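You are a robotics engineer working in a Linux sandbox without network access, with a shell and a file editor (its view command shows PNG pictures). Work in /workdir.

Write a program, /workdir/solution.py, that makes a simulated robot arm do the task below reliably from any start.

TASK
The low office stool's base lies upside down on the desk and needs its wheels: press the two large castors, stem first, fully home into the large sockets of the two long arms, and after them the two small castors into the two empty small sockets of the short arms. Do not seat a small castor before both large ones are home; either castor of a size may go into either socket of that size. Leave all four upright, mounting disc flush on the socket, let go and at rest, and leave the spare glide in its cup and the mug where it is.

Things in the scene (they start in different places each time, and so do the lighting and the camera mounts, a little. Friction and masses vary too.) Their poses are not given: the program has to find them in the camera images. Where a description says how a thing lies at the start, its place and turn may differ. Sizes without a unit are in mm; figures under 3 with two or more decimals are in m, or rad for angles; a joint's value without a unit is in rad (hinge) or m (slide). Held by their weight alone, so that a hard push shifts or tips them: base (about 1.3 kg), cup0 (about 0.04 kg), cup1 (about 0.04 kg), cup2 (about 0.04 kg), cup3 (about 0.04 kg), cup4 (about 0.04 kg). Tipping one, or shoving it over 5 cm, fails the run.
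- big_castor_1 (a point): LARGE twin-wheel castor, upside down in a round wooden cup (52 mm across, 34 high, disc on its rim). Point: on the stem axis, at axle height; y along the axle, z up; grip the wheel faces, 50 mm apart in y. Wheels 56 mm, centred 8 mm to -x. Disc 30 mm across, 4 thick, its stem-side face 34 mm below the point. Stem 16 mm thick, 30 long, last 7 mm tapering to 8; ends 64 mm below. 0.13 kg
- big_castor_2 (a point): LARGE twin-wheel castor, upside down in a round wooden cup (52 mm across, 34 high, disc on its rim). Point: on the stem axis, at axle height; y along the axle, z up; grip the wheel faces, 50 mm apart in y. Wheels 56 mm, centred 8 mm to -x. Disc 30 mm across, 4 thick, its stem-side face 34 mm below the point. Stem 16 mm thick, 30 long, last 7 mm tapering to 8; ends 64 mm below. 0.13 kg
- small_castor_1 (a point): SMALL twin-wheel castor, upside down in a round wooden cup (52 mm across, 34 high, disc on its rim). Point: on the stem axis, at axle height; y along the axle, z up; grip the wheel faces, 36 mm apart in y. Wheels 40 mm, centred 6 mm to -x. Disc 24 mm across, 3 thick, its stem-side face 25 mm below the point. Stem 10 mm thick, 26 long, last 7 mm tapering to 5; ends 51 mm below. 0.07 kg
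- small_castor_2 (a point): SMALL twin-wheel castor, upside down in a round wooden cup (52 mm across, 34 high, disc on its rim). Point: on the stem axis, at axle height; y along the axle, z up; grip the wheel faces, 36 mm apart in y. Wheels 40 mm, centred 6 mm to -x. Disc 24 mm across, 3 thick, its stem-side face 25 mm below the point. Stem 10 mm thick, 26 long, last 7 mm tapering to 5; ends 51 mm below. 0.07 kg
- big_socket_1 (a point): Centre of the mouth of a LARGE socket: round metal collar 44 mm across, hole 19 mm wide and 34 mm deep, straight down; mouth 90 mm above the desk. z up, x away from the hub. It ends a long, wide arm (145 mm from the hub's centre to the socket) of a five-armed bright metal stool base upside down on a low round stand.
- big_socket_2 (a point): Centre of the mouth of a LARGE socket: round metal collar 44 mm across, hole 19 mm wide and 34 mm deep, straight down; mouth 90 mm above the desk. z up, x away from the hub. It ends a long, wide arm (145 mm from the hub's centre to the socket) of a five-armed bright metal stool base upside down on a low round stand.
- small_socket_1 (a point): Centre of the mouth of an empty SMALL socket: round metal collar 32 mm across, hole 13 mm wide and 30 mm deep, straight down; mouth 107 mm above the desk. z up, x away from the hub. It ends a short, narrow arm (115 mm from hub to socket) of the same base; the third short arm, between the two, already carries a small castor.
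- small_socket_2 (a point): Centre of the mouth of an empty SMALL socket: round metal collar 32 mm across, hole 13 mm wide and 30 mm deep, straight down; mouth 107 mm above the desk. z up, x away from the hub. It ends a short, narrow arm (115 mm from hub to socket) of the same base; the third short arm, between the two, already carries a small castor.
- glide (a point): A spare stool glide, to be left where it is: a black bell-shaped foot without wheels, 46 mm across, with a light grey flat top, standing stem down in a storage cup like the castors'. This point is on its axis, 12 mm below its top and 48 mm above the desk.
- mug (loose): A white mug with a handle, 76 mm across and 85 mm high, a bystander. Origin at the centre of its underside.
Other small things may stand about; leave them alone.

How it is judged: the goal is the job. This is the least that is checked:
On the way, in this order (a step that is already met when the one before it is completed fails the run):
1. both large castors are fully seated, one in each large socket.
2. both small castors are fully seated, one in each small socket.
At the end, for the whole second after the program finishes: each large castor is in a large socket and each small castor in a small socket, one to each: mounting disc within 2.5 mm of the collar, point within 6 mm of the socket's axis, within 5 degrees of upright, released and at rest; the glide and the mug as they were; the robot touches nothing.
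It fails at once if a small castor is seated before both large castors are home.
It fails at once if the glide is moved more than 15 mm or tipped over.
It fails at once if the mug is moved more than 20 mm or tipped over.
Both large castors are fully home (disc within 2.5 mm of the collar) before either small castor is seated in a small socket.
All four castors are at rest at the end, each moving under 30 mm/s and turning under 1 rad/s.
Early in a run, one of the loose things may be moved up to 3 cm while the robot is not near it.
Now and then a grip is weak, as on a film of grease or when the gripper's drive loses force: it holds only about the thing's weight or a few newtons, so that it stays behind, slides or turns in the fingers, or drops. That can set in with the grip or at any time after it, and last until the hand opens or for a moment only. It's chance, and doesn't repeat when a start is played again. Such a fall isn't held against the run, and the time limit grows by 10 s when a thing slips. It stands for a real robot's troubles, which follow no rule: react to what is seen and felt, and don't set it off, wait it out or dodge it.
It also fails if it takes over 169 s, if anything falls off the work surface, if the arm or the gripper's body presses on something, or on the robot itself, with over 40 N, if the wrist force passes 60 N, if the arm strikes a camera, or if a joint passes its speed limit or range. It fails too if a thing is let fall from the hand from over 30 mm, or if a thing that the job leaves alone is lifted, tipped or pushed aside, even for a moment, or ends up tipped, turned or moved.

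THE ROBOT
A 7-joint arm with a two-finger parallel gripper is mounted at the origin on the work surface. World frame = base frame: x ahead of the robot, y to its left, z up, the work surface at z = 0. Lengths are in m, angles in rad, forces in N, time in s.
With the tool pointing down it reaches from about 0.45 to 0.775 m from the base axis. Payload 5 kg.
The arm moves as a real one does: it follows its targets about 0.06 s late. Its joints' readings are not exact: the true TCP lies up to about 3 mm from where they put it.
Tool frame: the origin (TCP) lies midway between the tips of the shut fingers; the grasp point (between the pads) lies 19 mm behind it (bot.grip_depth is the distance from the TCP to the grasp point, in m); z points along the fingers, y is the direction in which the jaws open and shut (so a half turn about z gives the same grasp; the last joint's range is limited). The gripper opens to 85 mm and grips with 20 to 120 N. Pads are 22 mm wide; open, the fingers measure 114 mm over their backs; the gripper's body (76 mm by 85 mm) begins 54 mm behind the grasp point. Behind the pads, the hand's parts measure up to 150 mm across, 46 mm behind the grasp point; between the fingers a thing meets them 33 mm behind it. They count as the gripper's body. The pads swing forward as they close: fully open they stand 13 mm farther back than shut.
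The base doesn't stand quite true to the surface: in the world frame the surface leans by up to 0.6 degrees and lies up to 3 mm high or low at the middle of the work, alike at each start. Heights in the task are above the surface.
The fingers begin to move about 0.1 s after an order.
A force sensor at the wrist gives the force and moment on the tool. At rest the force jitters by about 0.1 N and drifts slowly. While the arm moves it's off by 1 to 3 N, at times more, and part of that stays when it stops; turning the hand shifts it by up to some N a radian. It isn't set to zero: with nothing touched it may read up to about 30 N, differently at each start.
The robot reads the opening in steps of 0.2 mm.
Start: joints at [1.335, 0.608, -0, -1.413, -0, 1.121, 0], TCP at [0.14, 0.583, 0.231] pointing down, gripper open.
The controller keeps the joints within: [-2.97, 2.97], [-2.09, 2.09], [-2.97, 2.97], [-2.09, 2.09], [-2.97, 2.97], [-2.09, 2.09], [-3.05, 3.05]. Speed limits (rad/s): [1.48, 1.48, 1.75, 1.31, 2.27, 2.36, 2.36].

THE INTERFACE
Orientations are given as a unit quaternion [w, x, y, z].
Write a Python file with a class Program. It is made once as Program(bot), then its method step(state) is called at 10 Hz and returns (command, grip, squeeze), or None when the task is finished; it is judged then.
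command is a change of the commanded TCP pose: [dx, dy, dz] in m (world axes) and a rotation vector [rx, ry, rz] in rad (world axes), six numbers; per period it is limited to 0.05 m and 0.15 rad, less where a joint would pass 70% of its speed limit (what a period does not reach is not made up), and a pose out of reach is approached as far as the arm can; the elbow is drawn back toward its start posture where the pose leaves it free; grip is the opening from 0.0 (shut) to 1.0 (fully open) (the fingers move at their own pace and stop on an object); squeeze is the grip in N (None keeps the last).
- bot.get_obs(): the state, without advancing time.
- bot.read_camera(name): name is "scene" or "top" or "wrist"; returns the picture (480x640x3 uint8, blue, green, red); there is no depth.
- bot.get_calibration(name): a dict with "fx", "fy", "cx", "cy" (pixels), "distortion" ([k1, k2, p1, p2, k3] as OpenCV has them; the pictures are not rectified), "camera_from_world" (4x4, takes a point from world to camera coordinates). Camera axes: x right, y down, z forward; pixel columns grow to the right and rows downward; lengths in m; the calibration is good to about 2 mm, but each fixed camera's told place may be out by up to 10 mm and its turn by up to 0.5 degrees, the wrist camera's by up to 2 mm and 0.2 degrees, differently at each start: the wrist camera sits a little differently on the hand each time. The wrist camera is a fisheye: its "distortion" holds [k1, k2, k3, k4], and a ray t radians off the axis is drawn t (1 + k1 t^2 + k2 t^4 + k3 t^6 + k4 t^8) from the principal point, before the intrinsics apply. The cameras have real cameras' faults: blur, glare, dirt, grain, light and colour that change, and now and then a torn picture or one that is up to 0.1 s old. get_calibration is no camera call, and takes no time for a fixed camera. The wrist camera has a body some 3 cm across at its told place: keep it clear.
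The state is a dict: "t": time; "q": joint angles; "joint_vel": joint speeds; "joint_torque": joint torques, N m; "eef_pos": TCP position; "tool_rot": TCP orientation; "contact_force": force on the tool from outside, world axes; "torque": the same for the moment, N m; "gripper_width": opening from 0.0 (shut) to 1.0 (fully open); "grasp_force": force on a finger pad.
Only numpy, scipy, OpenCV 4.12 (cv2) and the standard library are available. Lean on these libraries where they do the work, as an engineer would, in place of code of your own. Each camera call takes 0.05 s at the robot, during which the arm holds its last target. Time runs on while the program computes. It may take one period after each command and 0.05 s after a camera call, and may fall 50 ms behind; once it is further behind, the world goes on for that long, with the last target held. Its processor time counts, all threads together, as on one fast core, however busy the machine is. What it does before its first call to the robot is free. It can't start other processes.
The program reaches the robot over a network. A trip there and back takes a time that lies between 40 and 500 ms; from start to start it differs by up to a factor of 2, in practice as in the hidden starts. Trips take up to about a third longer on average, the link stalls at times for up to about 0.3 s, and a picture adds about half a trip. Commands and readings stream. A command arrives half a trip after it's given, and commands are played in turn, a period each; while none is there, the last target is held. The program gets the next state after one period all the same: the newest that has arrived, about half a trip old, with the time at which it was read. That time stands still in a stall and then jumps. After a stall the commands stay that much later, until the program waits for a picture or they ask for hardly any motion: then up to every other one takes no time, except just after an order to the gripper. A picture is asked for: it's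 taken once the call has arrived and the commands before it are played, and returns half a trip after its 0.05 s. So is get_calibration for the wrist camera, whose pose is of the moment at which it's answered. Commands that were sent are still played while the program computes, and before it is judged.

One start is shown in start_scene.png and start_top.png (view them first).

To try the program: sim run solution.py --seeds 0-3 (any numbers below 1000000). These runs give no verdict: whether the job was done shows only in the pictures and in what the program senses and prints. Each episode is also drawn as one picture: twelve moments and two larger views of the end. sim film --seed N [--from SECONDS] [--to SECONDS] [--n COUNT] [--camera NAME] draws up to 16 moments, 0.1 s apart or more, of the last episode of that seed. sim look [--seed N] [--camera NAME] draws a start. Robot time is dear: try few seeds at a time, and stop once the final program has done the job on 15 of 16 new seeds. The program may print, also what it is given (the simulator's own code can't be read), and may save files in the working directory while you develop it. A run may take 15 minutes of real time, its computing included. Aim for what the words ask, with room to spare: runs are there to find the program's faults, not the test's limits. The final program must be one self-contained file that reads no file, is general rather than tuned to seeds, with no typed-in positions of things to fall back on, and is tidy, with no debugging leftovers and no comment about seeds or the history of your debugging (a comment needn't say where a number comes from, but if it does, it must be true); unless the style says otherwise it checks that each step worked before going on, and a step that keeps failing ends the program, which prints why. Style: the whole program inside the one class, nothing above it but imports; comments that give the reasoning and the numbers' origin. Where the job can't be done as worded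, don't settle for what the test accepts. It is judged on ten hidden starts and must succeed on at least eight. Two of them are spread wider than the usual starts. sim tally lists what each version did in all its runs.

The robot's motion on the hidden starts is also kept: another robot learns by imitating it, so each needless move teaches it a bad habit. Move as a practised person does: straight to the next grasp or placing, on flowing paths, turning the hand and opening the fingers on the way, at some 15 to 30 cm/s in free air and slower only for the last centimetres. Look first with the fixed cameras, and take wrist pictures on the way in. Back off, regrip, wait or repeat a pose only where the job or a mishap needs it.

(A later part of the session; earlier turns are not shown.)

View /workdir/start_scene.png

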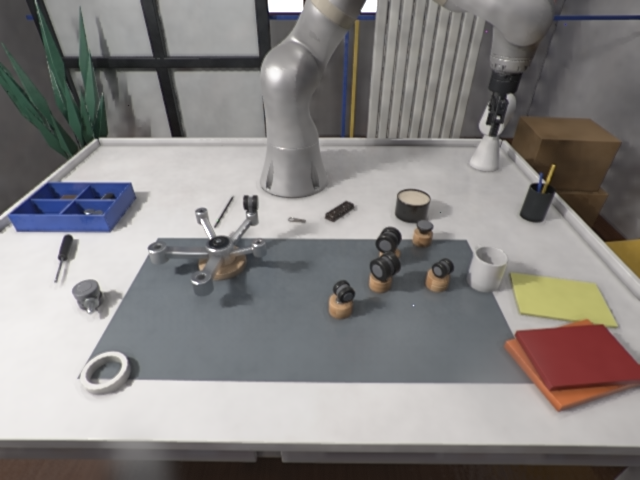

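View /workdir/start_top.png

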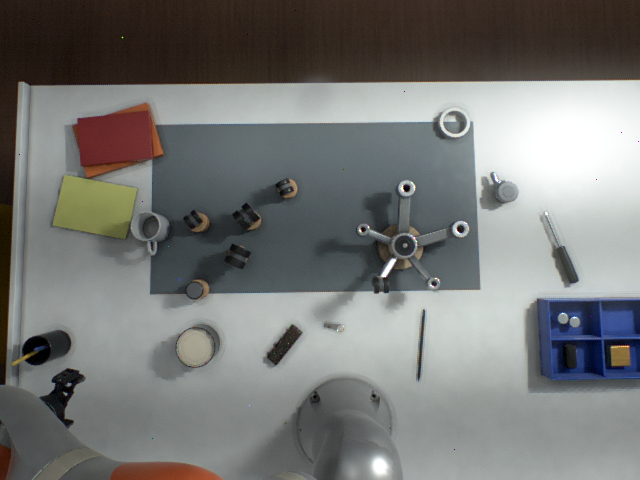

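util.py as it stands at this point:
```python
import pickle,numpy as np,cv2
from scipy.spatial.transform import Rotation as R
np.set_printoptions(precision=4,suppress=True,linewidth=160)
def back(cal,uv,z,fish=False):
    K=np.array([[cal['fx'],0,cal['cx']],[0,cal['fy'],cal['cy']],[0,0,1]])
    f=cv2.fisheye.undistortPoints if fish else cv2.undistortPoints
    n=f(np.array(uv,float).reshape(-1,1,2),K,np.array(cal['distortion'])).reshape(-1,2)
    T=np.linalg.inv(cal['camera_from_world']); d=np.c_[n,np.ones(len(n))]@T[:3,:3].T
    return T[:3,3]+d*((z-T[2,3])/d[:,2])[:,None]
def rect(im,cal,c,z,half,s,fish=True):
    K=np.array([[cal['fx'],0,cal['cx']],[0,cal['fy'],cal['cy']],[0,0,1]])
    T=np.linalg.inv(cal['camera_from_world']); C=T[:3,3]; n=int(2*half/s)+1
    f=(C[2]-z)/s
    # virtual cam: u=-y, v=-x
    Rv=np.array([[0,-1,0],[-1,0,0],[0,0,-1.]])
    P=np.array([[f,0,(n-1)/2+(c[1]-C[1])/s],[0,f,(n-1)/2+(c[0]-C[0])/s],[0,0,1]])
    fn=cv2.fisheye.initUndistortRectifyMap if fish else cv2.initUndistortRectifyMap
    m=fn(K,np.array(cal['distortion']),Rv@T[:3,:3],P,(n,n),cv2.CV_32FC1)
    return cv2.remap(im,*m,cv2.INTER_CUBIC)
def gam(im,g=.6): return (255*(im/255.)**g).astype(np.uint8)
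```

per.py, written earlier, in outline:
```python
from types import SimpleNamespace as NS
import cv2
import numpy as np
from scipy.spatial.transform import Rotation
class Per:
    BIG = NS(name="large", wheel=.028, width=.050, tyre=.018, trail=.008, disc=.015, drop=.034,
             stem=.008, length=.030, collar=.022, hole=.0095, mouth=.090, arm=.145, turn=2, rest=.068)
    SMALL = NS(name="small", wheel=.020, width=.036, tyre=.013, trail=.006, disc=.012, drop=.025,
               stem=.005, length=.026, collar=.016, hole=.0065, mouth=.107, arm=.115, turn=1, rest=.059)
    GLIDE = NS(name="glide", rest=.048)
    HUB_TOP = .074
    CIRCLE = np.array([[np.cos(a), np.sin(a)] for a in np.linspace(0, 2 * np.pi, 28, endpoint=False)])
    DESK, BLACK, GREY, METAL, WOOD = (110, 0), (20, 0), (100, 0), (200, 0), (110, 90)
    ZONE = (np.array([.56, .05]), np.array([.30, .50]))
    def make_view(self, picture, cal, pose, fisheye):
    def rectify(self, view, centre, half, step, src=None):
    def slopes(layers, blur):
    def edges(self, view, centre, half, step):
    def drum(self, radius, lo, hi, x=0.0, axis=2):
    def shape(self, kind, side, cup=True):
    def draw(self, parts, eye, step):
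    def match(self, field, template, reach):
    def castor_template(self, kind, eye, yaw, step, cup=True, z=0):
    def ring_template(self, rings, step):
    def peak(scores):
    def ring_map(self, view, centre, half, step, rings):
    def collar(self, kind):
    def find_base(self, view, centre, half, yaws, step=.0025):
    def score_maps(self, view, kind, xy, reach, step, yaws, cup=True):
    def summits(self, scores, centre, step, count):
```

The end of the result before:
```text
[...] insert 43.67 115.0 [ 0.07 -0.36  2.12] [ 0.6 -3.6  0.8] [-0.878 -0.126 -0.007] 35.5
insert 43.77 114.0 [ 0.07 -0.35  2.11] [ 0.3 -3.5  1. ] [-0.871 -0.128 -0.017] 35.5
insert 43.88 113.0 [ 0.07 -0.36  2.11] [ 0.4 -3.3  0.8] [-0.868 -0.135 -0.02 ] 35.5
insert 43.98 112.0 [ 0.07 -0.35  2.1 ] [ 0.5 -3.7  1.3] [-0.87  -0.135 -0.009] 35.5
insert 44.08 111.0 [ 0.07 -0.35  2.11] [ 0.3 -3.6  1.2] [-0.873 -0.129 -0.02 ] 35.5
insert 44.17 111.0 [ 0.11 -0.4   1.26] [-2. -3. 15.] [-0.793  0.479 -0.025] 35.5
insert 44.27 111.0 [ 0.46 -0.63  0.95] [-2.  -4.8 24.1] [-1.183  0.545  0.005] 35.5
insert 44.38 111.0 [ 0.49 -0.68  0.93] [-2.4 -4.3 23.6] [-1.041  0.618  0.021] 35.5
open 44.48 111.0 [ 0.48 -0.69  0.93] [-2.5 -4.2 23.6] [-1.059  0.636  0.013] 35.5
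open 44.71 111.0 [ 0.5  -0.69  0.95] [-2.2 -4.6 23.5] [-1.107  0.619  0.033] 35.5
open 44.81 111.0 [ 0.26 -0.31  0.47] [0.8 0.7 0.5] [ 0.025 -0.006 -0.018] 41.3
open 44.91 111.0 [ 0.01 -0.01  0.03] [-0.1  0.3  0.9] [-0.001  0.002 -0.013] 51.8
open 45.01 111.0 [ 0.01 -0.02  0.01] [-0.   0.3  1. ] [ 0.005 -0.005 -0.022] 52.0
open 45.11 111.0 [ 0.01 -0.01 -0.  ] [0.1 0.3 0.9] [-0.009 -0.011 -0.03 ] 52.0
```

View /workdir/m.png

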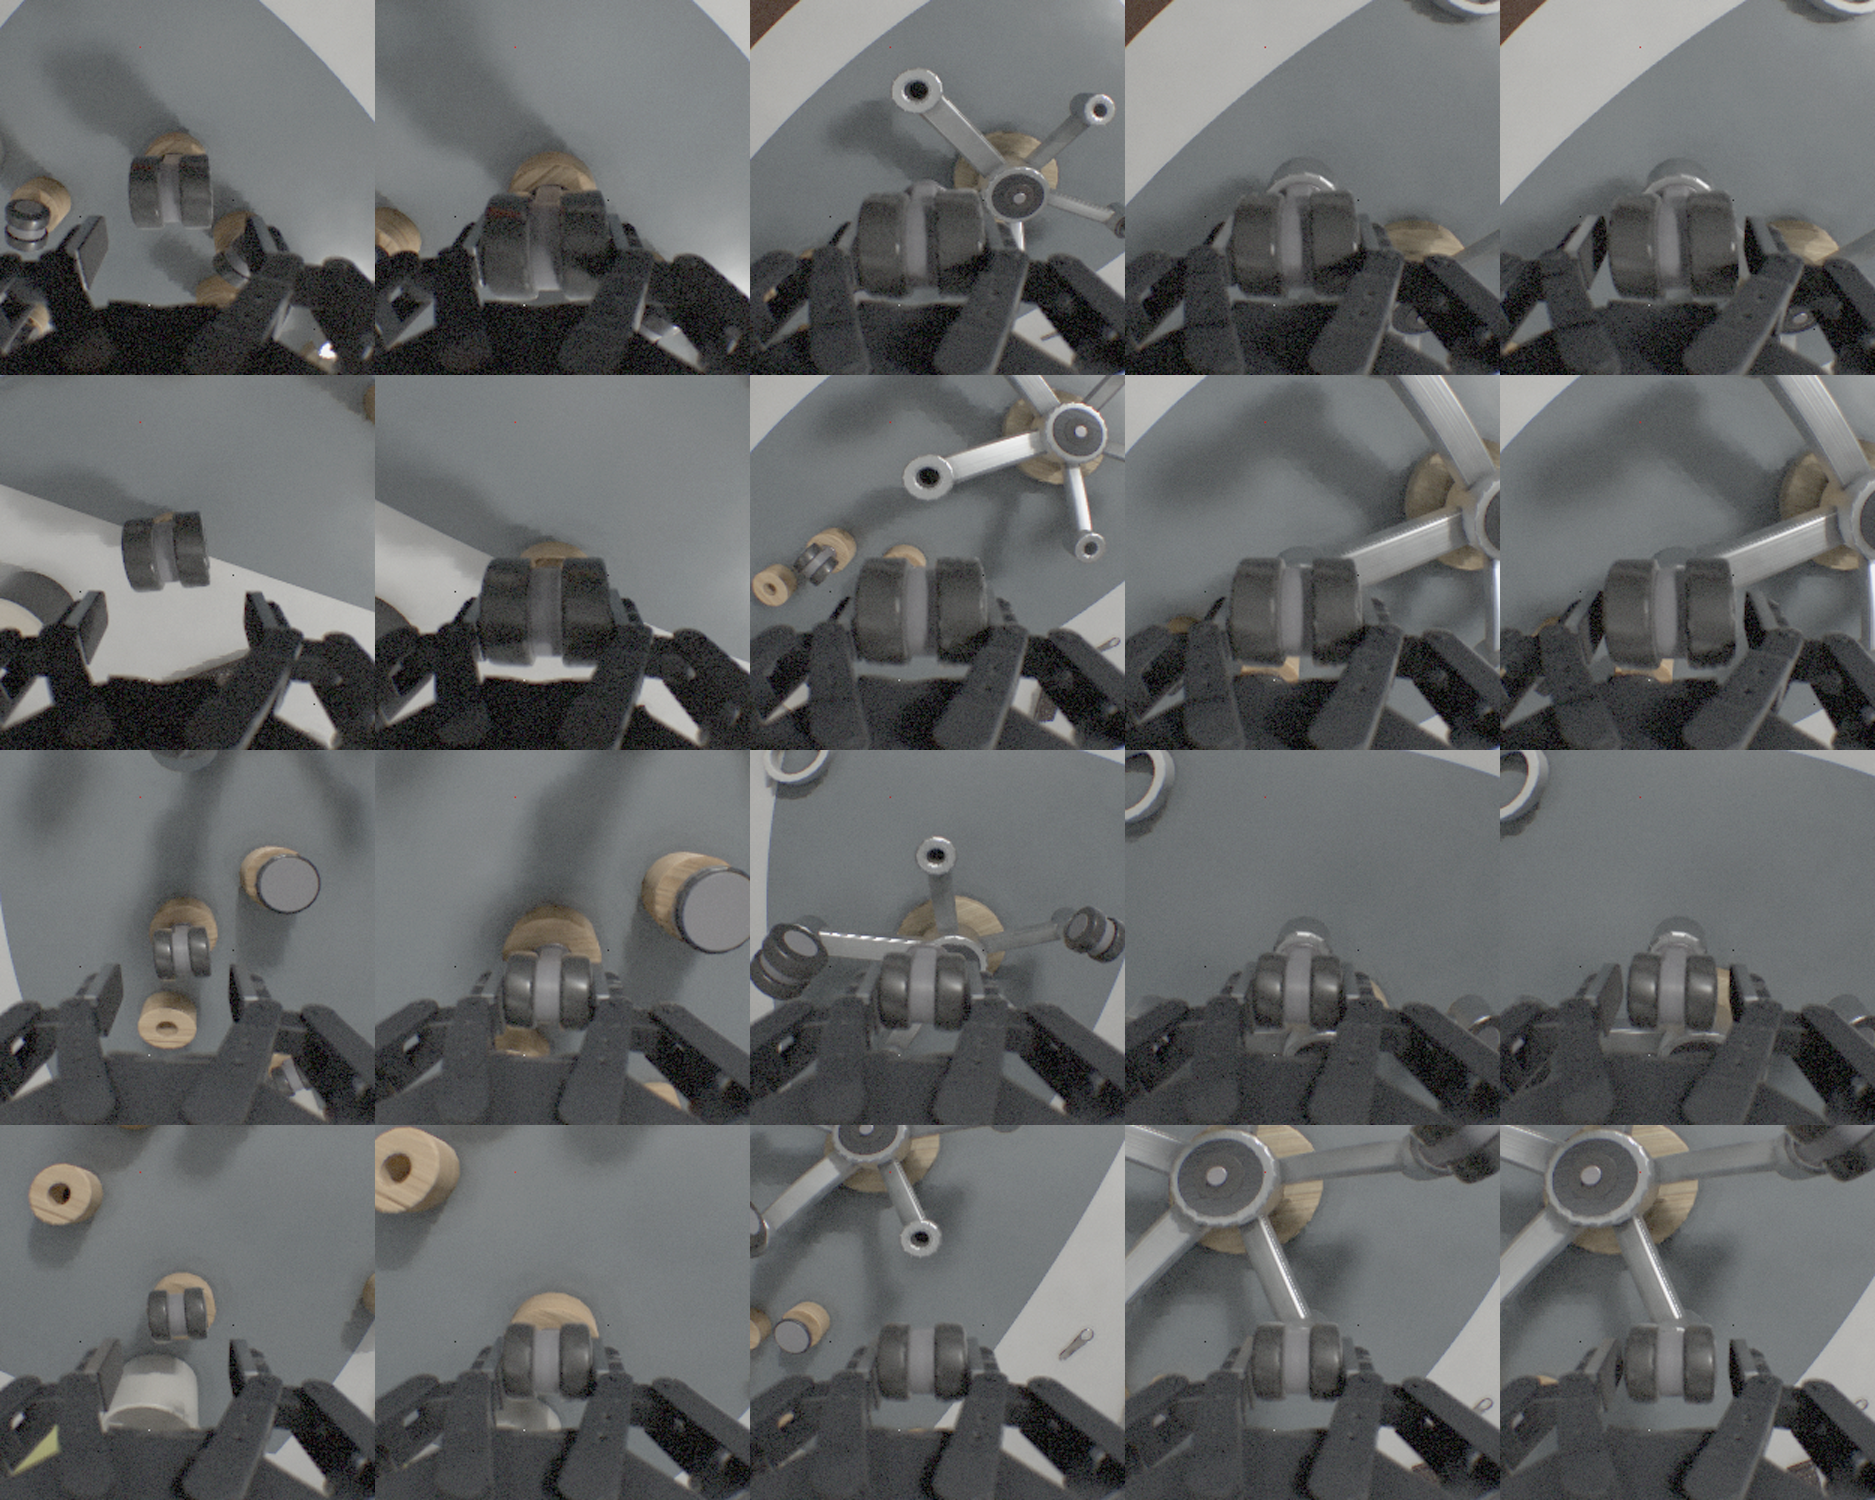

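```bash
cd /workdir; cat > t3.py <<'E'
from util import *; from per import *
P=Per()
log,pics=pickle.load(open('data/r3.pkl','rb'))
ims=[]
for j,(kind,rel) in enumerate([(P.BIG,[.0056,0,-.0162]),(P.BIG,[-.0056,0,-.0162]),(P.SMALL,[.0042,0,-.017]),(P.SMALL,[-.0042,0,-.017])]):
  for i in (2,4):
    tag,im,cal,st=pics[j*5+i]
    T=np.eye(4);T[:3,:3]=R.from_quat(st['tool_rot'],scalar_first=True).as_matrix();T[:3,3]=st['eef_pos']
    F=np.diag([1,-1,-1,1.]); pose=F@np.linalg.inv(T)@np.linalg.inv(cal['camera_from_world'])
    v=P.make_view(im,cal,pose,True); c=np.array(rel)*[1,-1,-1]
    a=gam(P.rectify(v,c,.044,.0002,cv2.GaussianBlur(im,(0,0),.5)),.5); a=np.clip((a.astype(int)-30)*1.7,0,255).astype(np.uint8)
    eye=v.eye-c; s=np.sign(rel[0])
    for p,_ in P.shape(kind,eye[1]*s,False):
        p=p*[s,s,1]; f=(eye[:2] + (p[:, :2] - eye[:2]) * (eye[2] / (eye[2] - p[:, 2:])))/.0002+220
        for q in f: cv2.circle(a,q.astype(int),1,(0,0,255),-1)
    ims.append(a)
cv2.imwrite('m.png',np.vstack([np.hstack(ims[i::2]) for i in range(2)]))
E
python3 t3.py
```

View /workdir/m.png

View /workdir/pics/film_18_3.png

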